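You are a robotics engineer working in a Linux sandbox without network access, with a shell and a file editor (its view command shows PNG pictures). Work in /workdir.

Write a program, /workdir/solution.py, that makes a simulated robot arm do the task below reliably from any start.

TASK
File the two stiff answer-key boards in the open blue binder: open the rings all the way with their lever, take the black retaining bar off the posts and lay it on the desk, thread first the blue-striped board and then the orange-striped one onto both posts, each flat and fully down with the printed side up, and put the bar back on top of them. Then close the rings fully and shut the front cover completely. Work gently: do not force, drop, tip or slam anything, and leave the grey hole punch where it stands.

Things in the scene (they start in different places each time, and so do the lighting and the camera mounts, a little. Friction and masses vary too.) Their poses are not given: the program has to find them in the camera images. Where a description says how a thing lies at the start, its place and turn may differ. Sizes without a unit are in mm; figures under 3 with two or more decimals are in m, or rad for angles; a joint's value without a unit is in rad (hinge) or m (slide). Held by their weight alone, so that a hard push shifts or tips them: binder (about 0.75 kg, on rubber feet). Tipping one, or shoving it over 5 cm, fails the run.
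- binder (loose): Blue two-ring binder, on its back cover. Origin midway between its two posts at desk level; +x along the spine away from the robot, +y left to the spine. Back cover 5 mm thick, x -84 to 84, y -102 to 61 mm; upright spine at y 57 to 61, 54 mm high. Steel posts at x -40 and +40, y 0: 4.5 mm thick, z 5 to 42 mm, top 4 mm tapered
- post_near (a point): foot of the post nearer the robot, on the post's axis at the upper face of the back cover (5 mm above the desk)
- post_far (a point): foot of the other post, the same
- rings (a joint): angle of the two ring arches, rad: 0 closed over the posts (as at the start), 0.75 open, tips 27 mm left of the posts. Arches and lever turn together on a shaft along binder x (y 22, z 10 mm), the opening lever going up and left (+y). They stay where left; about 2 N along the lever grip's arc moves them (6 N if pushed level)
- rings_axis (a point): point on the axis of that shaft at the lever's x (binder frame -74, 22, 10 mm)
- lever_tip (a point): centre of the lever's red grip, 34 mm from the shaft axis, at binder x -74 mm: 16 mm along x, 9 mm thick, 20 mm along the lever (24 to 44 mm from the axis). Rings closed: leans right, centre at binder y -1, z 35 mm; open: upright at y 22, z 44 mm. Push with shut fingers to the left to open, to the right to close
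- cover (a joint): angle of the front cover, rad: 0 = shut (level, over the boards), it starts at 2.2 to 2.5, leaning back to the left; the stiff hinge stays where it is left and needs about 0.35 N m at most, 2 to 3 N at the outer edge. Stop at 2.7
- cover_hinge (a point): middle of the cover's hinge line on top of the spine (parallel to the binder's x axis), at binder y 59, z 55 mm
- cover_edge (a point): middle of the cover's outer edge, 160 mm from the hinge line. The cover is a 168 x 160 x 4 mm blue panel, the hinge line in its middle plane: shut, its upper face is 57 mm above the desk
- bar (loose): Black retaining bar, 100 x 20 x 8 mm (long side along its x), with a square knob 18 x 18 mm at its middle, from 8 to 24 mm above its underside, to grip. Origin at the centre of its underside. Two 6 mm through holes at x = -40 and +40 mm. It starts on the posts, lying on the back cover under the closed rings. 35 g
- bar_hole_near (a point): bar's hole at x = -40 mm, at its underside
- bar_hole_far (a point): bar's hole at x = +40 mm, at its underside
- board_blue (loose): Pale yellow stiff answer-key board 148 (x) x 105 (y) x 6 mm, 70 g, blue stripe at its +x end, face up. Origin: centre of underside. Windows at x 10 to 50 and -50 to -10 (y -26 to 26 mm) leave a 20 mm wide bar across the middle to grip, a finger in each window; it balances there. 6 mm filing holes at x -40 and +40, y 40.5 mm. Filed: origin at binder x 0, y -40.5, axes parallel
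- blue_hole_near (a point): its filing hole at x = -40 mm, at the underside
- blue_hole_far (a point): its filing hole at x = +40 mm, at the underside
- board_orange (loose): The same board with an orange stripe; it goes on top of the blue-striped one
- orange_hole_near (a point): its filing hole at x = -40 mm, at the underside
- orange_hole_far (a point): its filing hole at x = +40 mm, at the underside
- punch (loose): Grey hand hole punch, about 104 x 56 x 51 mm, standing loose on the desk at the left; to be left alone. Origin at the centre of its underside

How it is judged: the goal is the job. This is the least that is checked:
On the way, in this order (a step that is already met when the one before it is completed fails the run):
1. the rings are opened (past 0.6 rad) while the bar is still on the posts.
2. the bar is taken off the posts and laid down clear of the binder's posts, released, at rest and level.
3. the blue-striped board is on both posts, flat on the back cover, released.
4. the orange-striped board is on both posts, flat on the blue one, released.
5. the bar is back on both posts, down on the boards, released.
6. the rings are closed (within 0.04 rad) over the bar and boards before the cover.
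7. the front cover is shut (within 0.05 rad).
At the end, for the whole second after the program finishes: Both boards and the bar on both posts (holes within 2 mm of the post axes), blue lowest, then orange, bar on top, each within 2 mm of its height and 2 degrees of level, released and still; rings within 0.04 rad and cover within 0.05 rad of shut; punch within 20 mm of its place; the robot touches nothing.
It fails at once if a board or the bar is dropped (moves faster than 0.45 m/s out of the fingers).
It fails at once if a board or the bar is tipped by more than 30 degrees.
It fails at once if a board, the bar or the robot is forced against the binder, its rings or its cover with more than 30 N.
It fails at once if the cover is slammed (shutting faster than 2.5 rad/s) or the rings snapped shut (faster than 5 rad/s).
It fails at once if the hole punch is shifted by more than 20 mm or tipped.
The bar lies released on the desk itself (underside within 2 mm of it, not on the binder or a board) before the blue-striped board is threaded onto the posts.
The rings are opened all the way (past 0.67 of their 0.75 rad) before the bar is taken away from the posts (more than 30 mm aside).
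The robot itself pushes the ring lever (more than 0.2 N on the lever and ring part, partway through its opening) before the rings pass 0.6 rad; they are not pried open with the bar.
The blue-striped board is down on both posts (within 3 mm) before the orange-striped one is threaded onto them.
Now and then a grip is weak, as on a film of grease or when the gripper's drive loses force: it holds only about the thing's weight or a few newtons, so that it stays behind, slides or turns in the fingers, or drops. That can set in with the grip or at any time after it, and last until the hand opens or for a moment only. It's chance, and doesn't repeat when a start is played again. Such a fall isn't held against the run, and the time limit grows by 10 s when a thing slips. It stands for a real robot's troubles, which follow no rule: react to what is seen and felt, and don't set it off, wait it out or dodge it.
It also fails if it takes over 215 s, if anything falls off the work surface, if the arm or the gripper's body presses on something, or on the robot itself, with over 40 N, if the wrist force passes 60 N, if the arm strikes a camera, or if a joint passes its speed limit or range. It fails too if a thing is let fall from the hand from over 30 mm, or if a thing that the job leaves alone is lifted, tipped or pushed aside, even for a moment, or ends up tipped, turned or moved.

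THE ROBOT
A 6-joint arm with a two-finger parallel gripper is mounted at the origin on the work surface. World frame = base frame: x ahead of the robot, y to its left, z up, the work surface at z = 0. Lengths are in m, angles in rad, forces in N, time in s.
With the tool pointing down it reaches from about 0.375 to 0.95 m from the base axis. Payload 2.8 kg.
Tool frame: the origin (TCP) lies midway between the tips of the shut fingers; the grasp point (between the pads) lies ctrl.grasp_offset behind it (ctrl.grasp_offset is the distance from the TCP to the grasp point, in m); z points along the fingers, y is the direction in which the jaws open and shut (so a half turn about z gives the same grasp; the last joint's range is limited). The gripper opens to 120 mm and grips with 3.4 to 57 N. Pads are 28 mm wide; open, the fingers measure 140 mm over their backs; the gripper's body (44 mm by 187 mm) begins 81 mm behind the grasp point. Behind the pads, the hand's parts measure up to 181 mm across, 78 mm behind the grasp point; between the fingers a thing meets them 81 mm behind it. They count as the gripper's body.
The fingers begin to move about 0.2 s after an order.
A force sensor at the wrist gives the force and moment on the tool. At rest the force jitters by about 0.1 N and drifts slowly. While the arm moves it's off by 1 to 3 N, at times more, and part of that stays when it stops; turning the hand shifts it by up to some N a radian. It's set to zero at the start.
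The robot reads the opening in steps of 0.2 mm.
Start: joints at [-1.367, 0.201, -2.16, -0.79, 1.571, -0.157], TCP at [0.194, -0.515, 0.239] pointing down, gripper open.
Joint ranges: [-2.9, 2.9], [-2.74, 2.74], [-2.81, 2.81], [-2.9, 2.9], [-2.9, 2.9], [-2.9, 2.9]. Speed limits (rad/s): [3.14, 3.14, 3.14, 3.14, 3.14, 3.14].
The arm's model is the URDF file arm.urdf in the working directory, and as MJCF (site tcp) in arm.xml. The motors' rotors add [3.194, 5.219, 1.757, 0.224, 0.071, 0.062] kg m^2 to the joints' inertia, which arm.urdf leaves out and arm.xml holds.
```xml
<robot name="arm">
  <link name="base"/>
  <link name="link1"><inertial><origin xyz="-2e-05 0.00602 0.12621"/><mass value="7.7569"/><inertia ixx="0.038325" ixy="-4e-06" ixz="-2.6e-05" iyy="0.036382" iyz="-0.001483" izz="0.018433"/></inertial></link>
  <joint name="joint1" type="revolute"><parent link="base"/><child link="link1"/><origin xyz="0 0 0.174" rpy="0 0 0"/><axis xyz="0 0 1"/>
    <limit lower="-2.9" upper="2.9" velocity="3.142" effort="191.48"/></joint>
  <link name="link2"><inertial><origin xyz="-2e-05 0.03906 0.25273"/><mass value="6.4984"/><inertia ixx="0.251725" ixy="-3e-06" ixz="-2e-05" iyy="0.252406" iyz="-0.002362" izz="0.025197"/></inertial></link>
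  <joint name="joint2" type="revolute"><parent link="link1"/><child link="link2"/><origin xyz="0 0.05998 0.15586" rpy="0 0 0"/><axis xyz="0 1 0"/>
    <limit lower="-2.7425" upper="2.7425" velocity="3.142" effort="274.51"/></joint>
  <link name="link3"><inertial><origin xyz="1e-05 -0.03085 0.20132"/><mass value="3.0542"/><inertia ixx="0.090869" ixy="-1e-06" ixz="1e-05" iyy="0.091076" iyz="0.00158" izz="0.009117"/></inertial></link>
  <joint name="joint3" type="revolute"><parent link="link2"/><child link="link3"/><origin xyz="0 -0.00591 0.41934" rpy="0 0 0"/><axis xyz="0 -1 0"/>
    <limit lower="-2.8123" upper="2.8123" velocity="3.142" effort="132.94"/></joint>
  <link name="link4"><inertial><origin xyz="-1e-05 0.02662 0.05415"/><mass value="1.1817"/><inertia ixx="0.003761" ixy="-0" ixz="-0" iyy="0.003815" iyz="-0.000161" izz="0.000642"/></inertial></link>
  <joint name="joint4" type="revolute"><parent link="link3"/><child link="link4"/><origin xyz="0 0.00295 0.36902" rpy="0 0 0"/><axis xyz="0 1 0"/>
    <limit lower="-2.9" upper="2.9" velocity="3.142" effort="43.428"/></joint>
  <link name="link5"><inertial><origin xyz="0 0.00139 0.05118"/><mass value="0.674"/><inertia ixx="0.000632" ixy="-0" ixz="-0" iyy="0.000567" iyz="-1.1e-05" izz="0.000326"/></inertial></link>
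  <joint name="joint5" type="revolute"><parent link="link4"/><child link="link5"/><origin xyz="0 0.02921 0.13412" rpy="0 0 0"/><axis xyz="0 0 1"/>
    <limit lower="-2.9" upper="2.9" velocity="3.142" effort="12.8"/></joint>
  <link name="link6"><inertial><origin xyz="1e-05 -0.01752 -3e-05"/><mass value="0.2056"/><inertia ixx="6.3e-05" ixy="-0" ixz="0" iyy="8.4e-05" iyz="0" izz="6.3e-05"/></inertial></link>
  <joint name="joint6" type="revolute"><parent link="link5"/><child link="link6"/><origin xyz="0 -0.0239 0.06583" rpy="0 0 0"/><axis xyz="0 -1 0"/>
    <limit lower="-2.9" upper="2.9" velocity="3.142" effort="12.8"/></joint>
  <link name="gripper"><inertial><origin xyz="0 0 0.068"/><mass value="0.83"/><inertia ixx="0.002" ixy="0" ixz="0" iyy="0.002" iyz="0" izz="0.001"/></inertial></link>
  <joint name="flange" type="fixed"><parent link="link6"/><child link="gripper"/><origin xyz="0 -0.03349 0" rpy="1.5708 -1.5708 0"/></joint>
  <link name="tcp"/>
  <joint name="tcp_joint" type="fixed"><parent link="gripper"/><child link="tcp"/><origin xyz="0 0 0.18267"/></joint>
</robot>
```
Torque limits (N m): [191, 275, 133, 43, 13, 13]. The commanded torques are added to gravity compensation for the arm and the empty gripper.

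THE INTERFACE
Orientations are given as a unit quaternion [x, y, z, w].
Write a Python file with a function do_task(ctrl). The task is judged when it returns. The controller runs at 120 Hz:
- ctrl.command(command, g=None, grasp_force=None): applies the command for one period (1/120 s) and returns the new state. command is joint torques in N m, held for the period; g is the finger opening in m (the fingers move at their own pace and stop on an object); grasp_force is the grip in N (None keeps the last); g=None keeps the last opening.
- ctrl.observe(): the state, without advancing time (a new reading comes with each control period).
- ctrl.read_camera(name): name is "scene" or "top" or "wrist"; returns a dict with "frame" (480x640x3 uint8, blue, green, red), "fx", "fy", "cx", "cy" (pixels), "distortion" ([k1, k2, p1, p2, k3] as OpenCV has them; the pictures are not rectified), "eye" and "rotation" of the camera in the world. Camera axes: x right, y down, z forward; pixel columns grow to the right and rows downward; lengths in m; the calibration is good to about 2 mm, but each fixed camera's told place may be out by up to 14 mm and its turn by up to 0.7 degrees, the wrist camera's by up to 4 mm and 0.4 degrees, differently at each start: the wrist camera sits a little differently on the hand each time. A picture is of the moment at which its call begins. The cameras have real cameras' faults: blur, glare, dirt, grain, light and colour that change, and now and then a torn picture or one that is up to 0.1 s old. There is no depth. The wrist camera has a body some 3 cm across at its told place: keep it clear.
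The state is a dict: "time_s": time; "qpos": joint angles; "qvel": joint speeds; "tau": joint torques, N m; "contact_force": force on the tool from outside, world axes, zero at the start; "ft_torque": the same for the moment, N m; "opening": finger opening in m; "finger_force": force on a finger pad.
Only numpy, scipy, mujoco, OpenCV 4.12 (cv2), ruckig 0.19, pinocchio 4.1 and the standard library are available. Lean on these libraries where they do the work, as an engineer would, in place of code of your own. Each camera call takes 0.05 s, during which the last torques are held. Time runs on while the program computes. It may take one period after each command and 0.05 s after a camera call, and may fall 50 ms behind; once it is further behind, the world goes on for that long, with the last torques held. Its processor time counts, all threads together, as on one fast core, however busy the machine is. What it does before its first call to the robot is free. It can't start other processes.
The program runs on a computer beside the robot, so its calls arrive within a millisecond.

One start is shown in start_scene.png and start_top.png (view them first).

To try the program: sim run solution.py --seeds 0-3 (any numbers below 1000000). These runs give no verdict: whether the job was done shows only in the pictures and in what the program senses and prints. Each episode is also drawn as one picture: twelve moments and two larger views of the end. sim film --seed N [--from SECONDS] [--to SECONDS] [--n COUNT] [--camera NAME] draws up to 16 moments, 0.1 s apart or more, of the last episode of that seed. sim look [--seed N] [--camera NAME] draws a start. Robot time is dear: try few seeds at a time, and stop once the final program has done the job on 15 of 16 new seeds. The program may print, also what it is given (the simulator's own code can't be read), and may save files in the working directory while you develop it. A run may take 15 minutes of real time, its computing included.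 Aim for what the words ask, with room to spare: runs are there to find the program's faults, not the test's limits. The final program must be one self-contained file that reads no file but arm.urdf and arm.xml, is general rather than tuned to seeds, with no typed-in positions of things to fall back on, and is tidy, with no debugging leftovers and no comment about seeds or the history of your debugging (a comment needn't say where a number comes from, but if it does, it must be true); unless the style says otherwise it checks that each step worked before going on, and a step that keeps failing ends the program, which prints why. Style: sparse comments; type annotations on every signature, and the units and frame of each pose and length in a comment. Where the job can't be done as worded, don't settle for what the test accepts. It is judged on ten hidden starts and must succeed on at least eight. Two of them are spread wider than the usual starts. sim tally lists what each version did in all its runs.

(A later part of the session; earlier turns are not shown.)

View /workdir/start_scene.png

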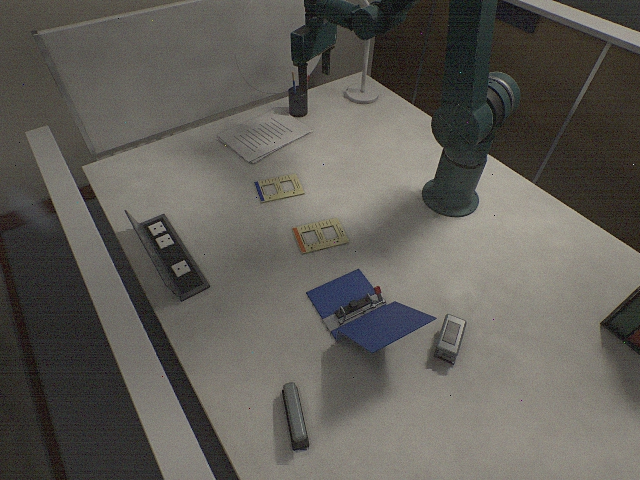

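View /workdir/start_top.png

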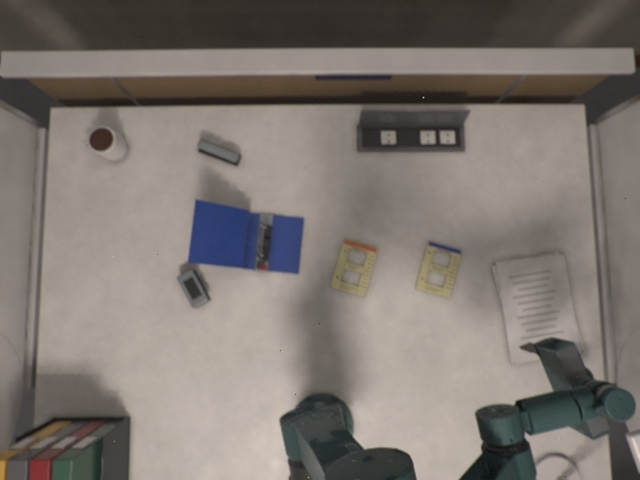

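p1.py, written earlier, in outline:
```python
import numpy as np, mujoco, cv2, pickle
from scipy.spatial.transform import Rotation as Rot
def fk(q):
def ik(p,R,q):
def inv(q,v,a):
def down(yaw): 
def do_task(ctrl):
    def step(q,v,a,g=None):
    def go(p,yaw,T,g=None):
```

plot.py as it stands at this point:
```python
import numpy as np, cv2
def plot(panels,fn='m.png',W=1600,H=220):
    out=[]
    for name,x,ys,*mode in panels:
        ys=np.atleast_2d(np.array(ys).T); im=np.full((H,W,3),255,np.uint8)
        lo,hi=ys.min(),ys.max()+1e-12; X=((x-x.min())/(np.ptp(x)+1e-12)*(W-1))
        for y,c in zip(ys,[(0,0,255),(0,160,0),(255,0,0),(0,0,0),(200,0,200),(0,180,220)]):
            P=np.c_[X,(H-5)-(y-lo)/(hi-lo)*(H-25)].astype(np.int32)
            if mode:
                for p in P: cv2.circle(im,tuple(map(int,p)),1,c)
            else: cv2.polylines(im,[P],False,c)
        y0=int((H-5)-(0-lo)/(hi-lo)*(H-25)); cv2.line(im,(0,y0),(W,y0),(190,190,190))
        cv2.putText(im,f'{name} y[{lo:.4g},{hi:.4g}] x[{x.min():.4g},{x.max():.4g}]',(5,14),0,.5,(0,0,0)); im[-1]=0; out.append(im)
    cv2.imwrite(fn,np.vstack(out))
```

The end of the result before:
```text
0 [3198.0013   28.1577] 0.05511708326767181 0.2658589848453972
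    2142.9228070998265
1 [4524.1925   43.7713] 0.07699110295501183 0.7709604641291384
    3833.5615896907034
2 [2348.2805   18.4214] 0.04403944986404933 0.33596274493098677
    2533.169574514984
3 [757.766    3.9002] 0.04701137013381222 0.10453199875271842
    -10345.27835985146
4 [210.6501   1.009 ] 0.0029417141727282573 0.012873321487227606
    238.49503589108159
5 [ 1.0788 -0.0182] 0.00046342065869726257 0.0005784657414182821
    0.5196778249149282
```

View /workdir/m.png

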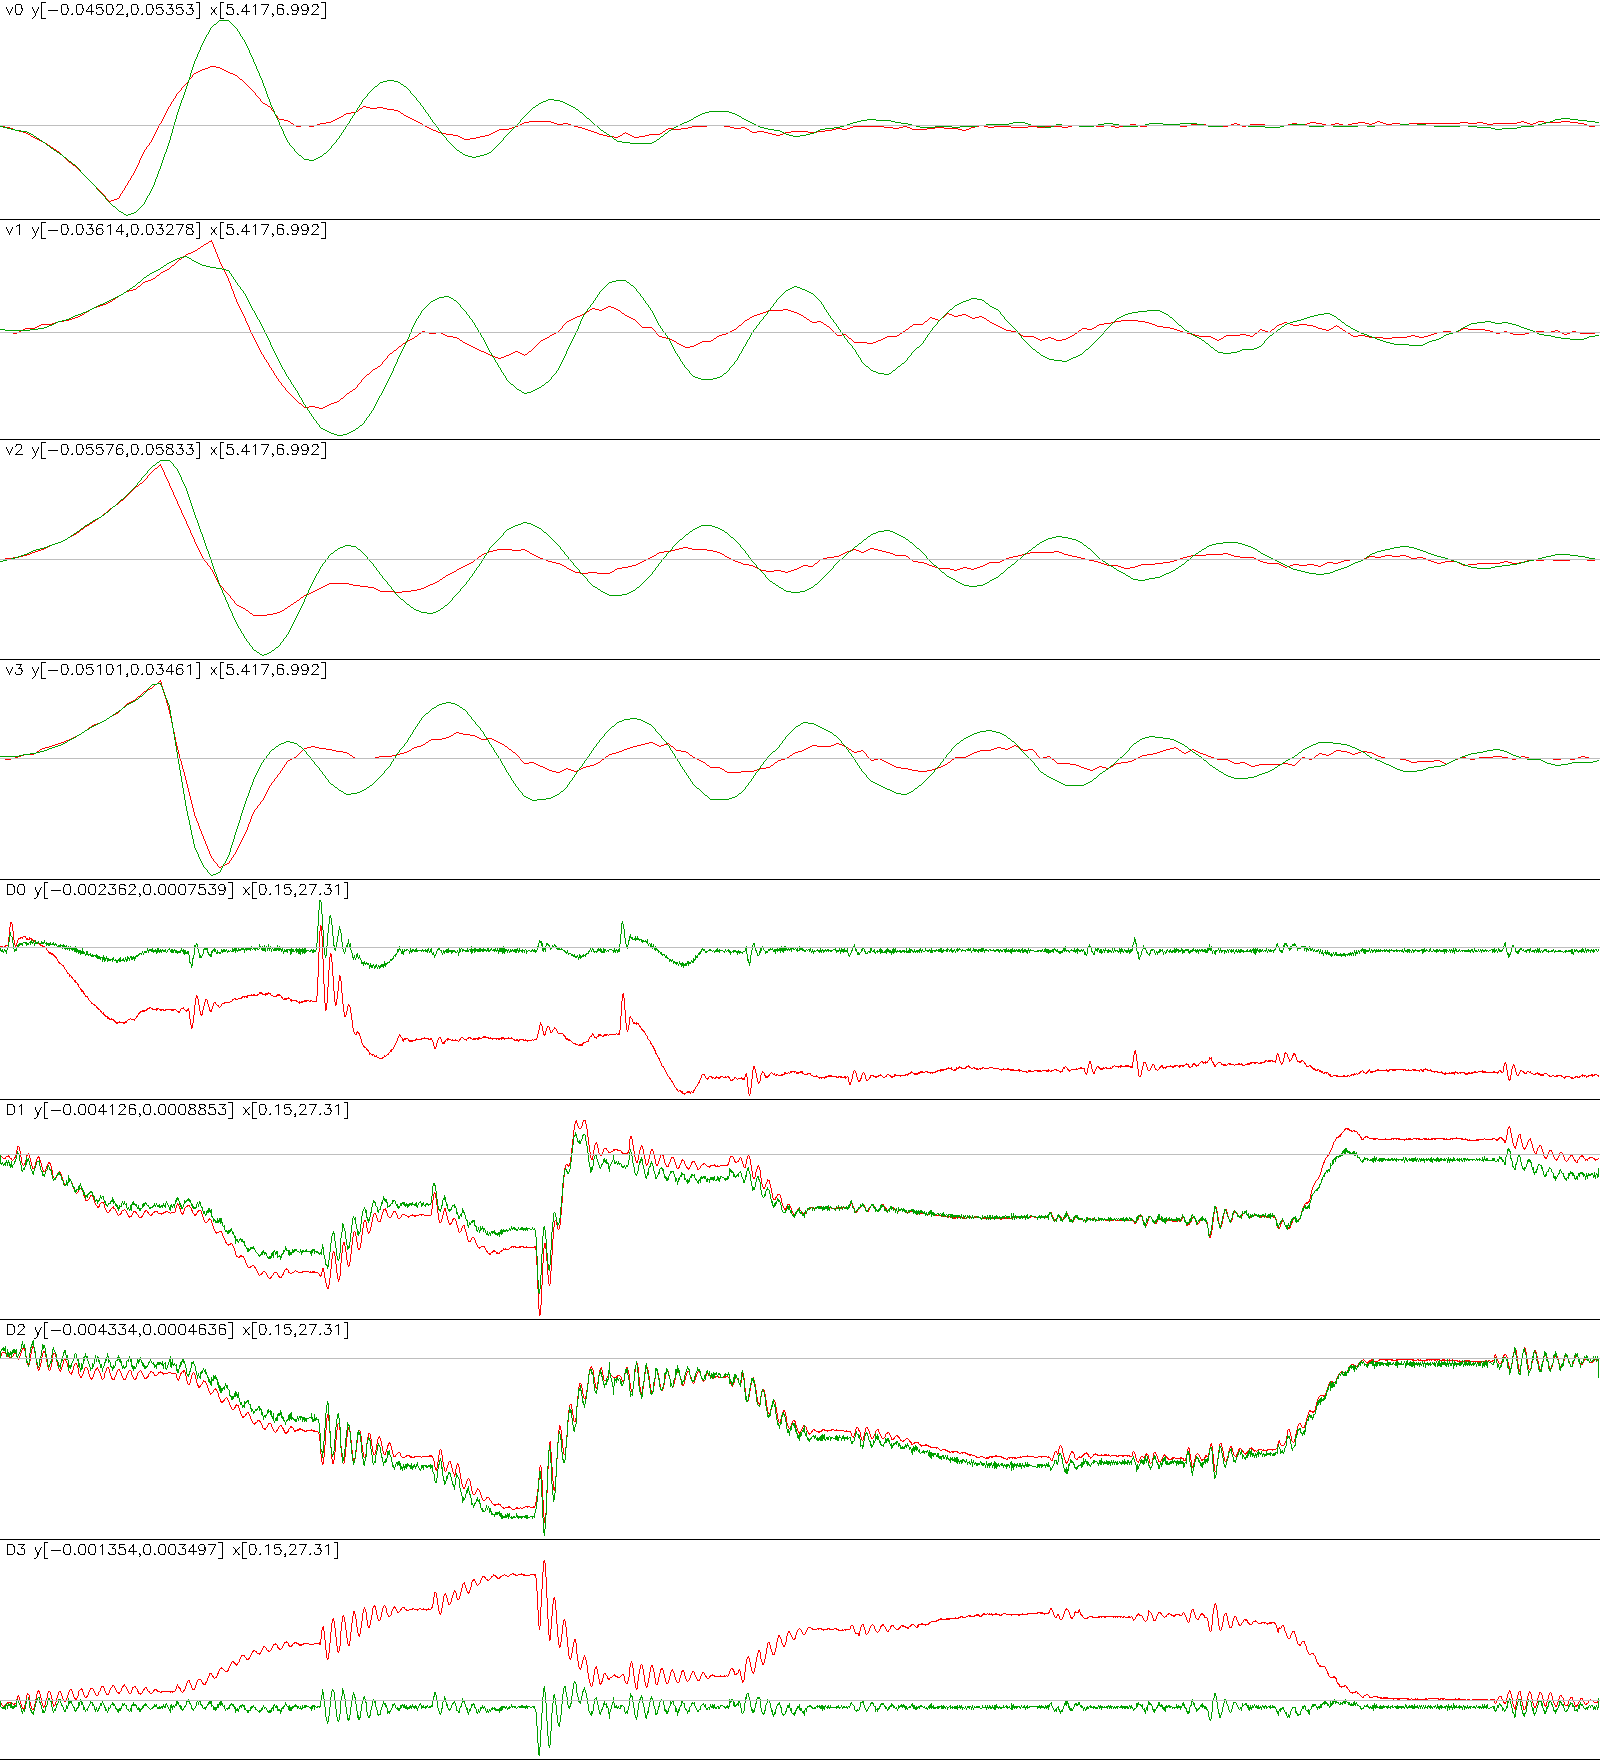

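```bash
cd /workdir; python3 -c "
import pickle,cv2,numpy as np
l,p=pickle.load(open('d/p1.pkl','rb'))
z=lambda i,x,y,w,h,s: cv2.resize(p[i]['frame'][y:y+h,x:x+w],None,fx=s,fy=s,interpolation=cv2.INTER_CUBIC)
cv2.imwrite('m.png',np.vstack([z(6,70,190,400,250,4),z(10,190,40,400,200,4)]))
cv2.imwrite('m2.png',np.hstack([z(4,0,270,160,200,5),z(11,260,200,200,200,5)]))"
```

View /workdir/m.png

View /workdir/m2.png

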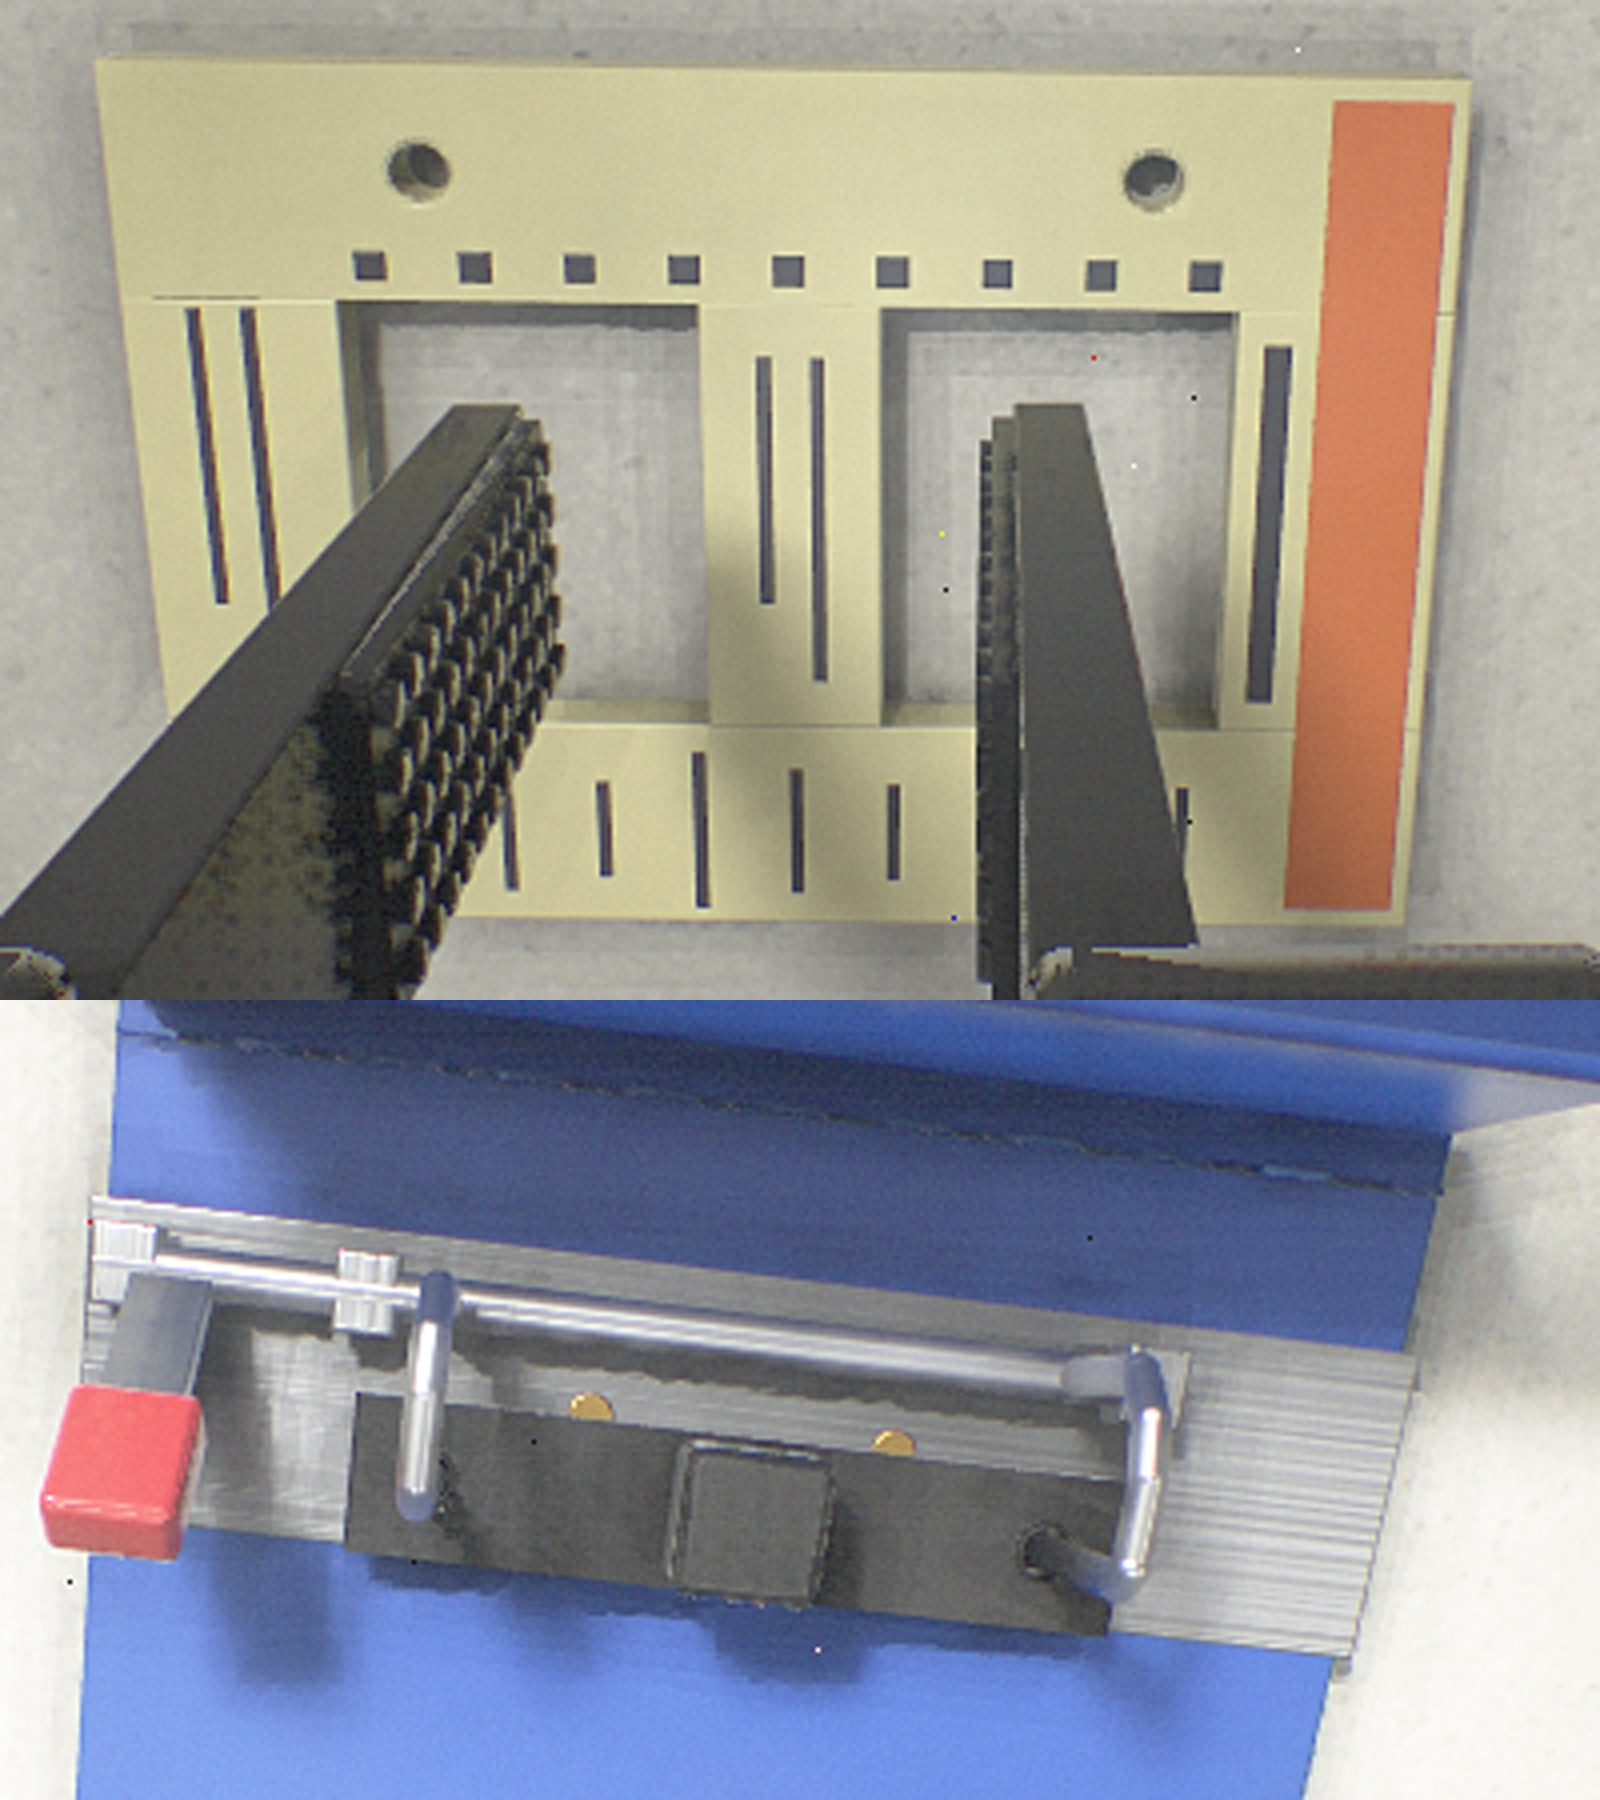

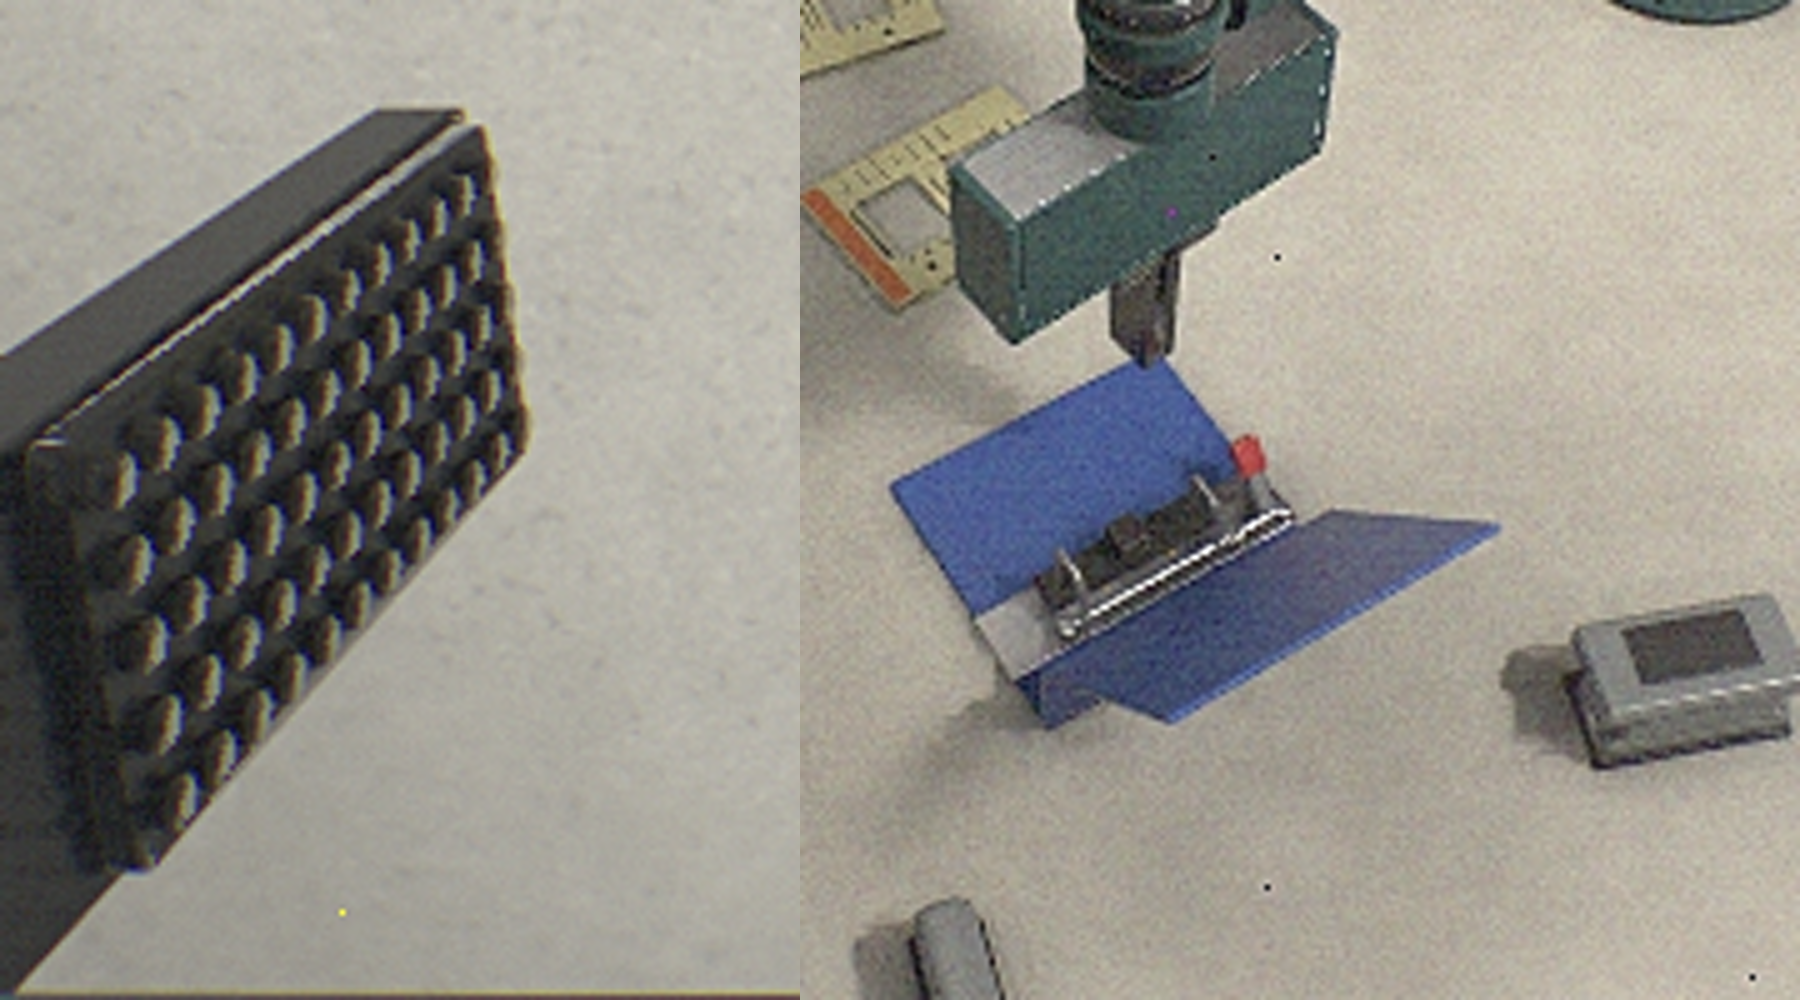

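```bash
cd /workdir; cat > fake.py <<'E'
import numpy as np, mujoco
class Fake:
    grasp_offset=.0115
    def __init__(s,q,fs=1.0):
        s.m=mujoco.MjModel.from_xml_path('arm.xml'); s.J=s.m.dof_armature.copy(); s.m.dof_armature[:]=[0,0,0,0,0,.002]; s.d=mujoco.MjData(s.m)
        s.k=np.array([3200,4500,2350,760,210,200.]); s.c=np.array([28,44,18,3.9,1,.3])
        s.fc=np.array([10,17.4,8,3,1,.78])*fs; s.fv=np.array([5,9.4,3,.95,.5,.44])*fs
        s.q=np.array(q,float); s.v=np.zeros(6); s.w=np.zeros(6); s.t=0; s.M=np.zeros((6,6)); s.dyn(); s.th=s.q+s.d.qfrc_bias/s.k; s.r=np.random.default_rng(0)
    def dyn(s):
        s.d.qpos[:]=s.q; s.d.qvel[:]=0; mujoco.mj_forward(s.m,s.d)
        for i in range(6): mujoco.mj_mulM(s.m,s.d,s.M[i],np.eye(6)[i])
    def observe(s): return dict(time_s=s.t,qpos=s.q+s.r.normal(0,1e-5,6),qvel=s.w+s.r.normal(0,5e-4,6),contact_force=np.zeros(3),ft_torque=np.zeros(3),opening=.12,finger_force=0.)
    def command(s,u,g=None,grasp_force=None):
        s.dyn(); G=s.d.qfrc_bias.copy(); Mi=np.linalg.inv(s.M); h=1/1200
        for i in range(10):
            T=s.k*(s.th-s.q)+s.c*(s.w-s.v); s.v+=h*Mi@(T-G)
            w=s.w+h*(u+G-T-s.fv*s.w)/s.J; f=s.fc*np.where(s.w==0,1.27,1)*h/s.J
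            s.w=np.sign(w)*np.maximum(abs(w)-f,0); s.q+=h*s.v; s.th+=h*s.w
        s.t+=1/120; return s.observe()
E
cat > t1.py <<'E'
from p1 import *; from fake import Fake; from plot import plot
import sys
Jm=m.dof_armature.copy()
def run(fs,wp,wd,al,ki,lam,ad):
    q=ik(np.array([.55,0,.1]),down(1.57),np.array([0,.5,-2.2,-1.2,1.57,-1.5])); c=Fake(q,fs); s=c.observe()
    th=q.copy(); I=np.zeros(6); fc=np.array([10,17.4,8,3,1,.78]);f0=fc.copy(); fv=fc*.5; E=[]; pv=np.zeros(6)
    P=fk(q)[0]; R=down(1.57)
    Je=Jm+np.array([.5,.5,.3,.03,.005,0])
    for dp,T in [((0,-.2,.05),1.5),((0,.2,-.05),1.5),((0,0,-.04),2),((.001,0,0),.4),((0,.001,0),.4),((0,0,.04),.8),((.02,.02,0),.6),((0,0,-.01),2)]:
        n=int(T/DT); P0=P; P=P+dp
        for k in range(1,n+40):
            u=min(1,k/n); p=P0+np.array(dp)*(10*u**3-15*u**4+6*u**5)
            qn=ik(p,R,q); v=(qn-q)/DT; a=(v-pv)/DT; pv=v
            e=q-s['qpos']; et=q-th
            I+=ki*e*DT; I*=1-DT*ad[1]
            sg=np.clip((v+lam*e)/.002,-1,1)
            fc+=ad[0]*DT*Je*wp**2*e*sg*(abs(v)>.02)
            t=inv(s['qpos'],v,a)+Je*(wp**2*(et+I)+wd*(v-s['qvel']))+fc*sg+fv*v
            w0=s['qvel']; s=c.command(t); th+=(w0+s['qvel'])/2*DT; th+=al*DT*(s['qpos']-th); q=qn
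            E.append((fk(s['qpos'])[0]-p)*1e3)
    return np.array(E),fc/f0
out=[]
for prm in [(50,75,10,5,0,(0,0)),(50,75,10,5,10,(3,1)),(55,80,15,8,5,(3,2)),(55,80,25,8,20,(3,2))]:
  for fs in (.75,1.25):
    E,f=run(fs,*prm); print(prm,fs,abs(E).max(),np.sqrt((E[440:]**2).mean()),f); out.append((str((prm,fs)),np.arange(len(E))*DT,E))
plot(out)
E
python3 t1.py
```

View /workdir/m.png

```text
(50, 75, 10, 5, 0, (0, 0)) 0.75 0.8314873585684168 0.11934044864278395 [1. 1. 1. 1. 1. 1.]
(50, 75, 10, 5, 0, (0, 0)) 1.25 1.7871235581510756 0.29554953111360155 [1. 1. 1. 1. 1. 1.]
(50, 75, 10, 5, 10, (3, 1)) 0.75 0.49193359887671206 0.10333143708865244 [0.7751 0.7278 0.785  0.7458 1.     0.7985]
(50, 75, 10, 5, 10, (3, 1)) 1.25 0.6290904389792407 0.12319644323172893 [1.2847 1.2556 1.2152 1.2521 1.     1.2704]
(55, 80, 15, 8, 5, (3, 2)) 0.75 1533.5701901542498 364.73120846572607 [2.3086e+065 1.4662e+163 2.5278e+067 6.4246e+163 1.0000e+000 4.3218e+066]
(55, 80, 15, 8, 5, (3, 2)) 1.25 4.557421631701142 0.1961170856447576 [1.1779 1.3229 0.7792 1.2241 1.     1.2676]
(55, 80, 25, 8, 20, (3, 2)) 0.75 nan nan [nan nan nan nan nan nan]
(55, 80, 25, 8, 20, (3, 2)) 1.25 nan nan [nan nan nan nan nan nan]
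/workdir/t1.py:16: RuntimeWarning: overflow encountered in divide
  sg=np.clip((v+lam*e)/.002,-1,1)
/workdir/t1.py:18: RuntimeWarning: overflow encountered in multiply
  t=inv(s['qpos'],v,a)+Je*(wp**2*(et+I)+wd*(v-s['qvel']))+fc*sg+fv*v
/workdir/fake.py:17: RuntimeWarning: invalid value encountered in subtract
  w=s.w+h*(u+G-T-s.fv*s.w)/s.J; f=s.fc*np.where(s.w==0,1.27,1)*h/s.J
/workdir/fake.py:16: RuntimeWarning: invalid value encountered in matmul
  T=s.k*(s.th-s.q)+s.c*(s.w-s.v); s.v+=h*Mi@(T-G)
/workdir/t1.py:18: RuntimeWarning: overflow encountered in add
  t=inv(s['qpos'],v,a)+Je*(wp**2*(et+I)+wd*(v-s['qvel']))+fc*sg+fv*v
/workdir/plot.py:8: RuntimeWarning: invalid value encountered in cast
  P=np.c_[X,(H-5)-(y-lo)/(hi-lo)*(H-25)].astype(np.int32)
Traceback (most recent call last):
  File "/workdir/t1.py", line 26, in <module>
    plot(out)
    ~~~~^^^^^
  File "/workdir/plot.py", line 12, in plot
    y0=int((H-5)-(0-lo)/(hi-lo)*(H-25)); cv2.line(im,(0,y0),(W,y0),(190,190,190))
ValueError: cannot convert float NaN to integer
```

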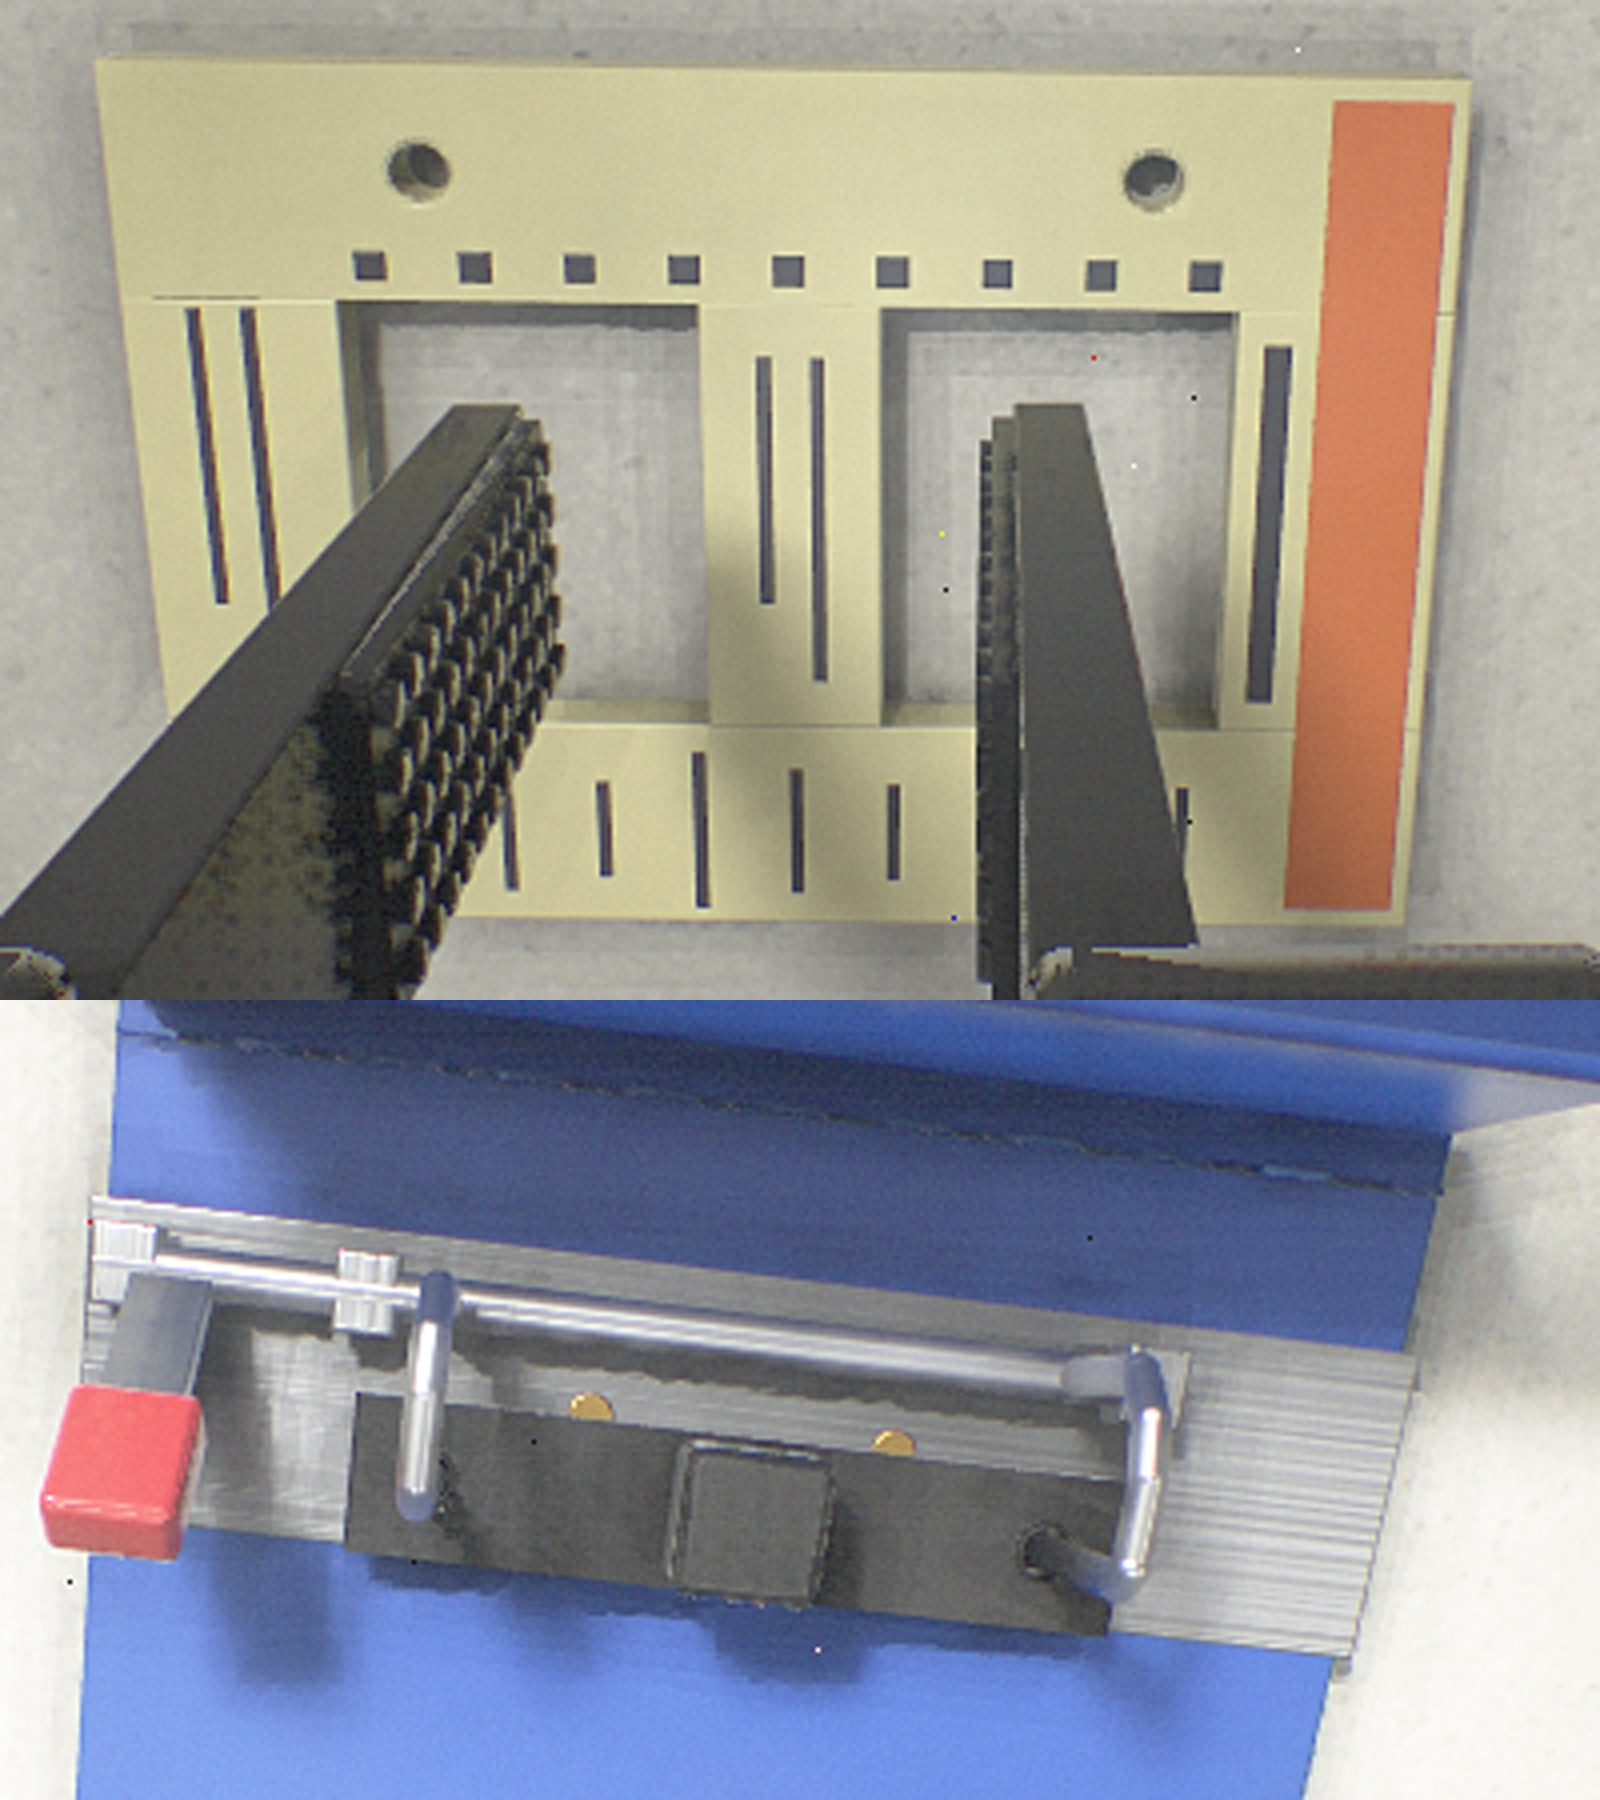

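```bash
cd /workdir; sed -i 's/^for prm in .*/for prm in [(50,75,5,3,0,(3,0)),(50,75,5,5,0,(3,1)),(55,80,4,4,2,(3,0)),(60,85,4,3,0,(3,0))]:/' t1.py; python3 t1.py
```

View /workdir/m.png

```text
(50, 75, 5, 3, 0, (3, 0)) 0.75 0.9719405183041818 0.14445984252563876 [0.7778 0.8064 0.9049 0.7412 1.     0.929 ]
(50, 75, 5, 3, 0, (3, 0)) 1.25 1.3309635299910694 0.2288575845656083 [1.2003 1.3119 1.3825 1.2453 1.     1.2648]
(50, 75, 5, 5, 0, (3, 1)) 0.75 0.8879346674510735 0.1445557659571743 [0.938  0.7884 0.9179 0.7481 1.     0.8109]
(50, 75, 5, 5, 0, (3, 1)) 1.25 0.7759739727673937 0.16283275460856875 [1.1557 1.3002 1.3104 1.2554 1.     1.3264]
(55, 80, 4, 4, 2, (3, 0)) 0.75 0.9462958204551342 0.12897259029735222 [1.0883 0.7735 0.8455 0.8044 1.     0.9941]
(55, 80, 4, 4, 2, (3, 0)) 1.25 1.072856279449752 0.1646383771933051 [1.8045 1.3077 1.2962 1.2088 1.     1.2994]
(60, 85, 4, 3, 0, (3, 0)) 0.75 0.9767286027777544 0.12744750734709384 [1.0184 0.7442 0.9462 0.7598 1.     0.9863]
(60, 85, 4, 3, 0, (3, 0)) 1.25 1.1269735063198505 0.14953317458934529 [1.3216 1.2554 1.4422 1.2279 1.     1.3033]
```

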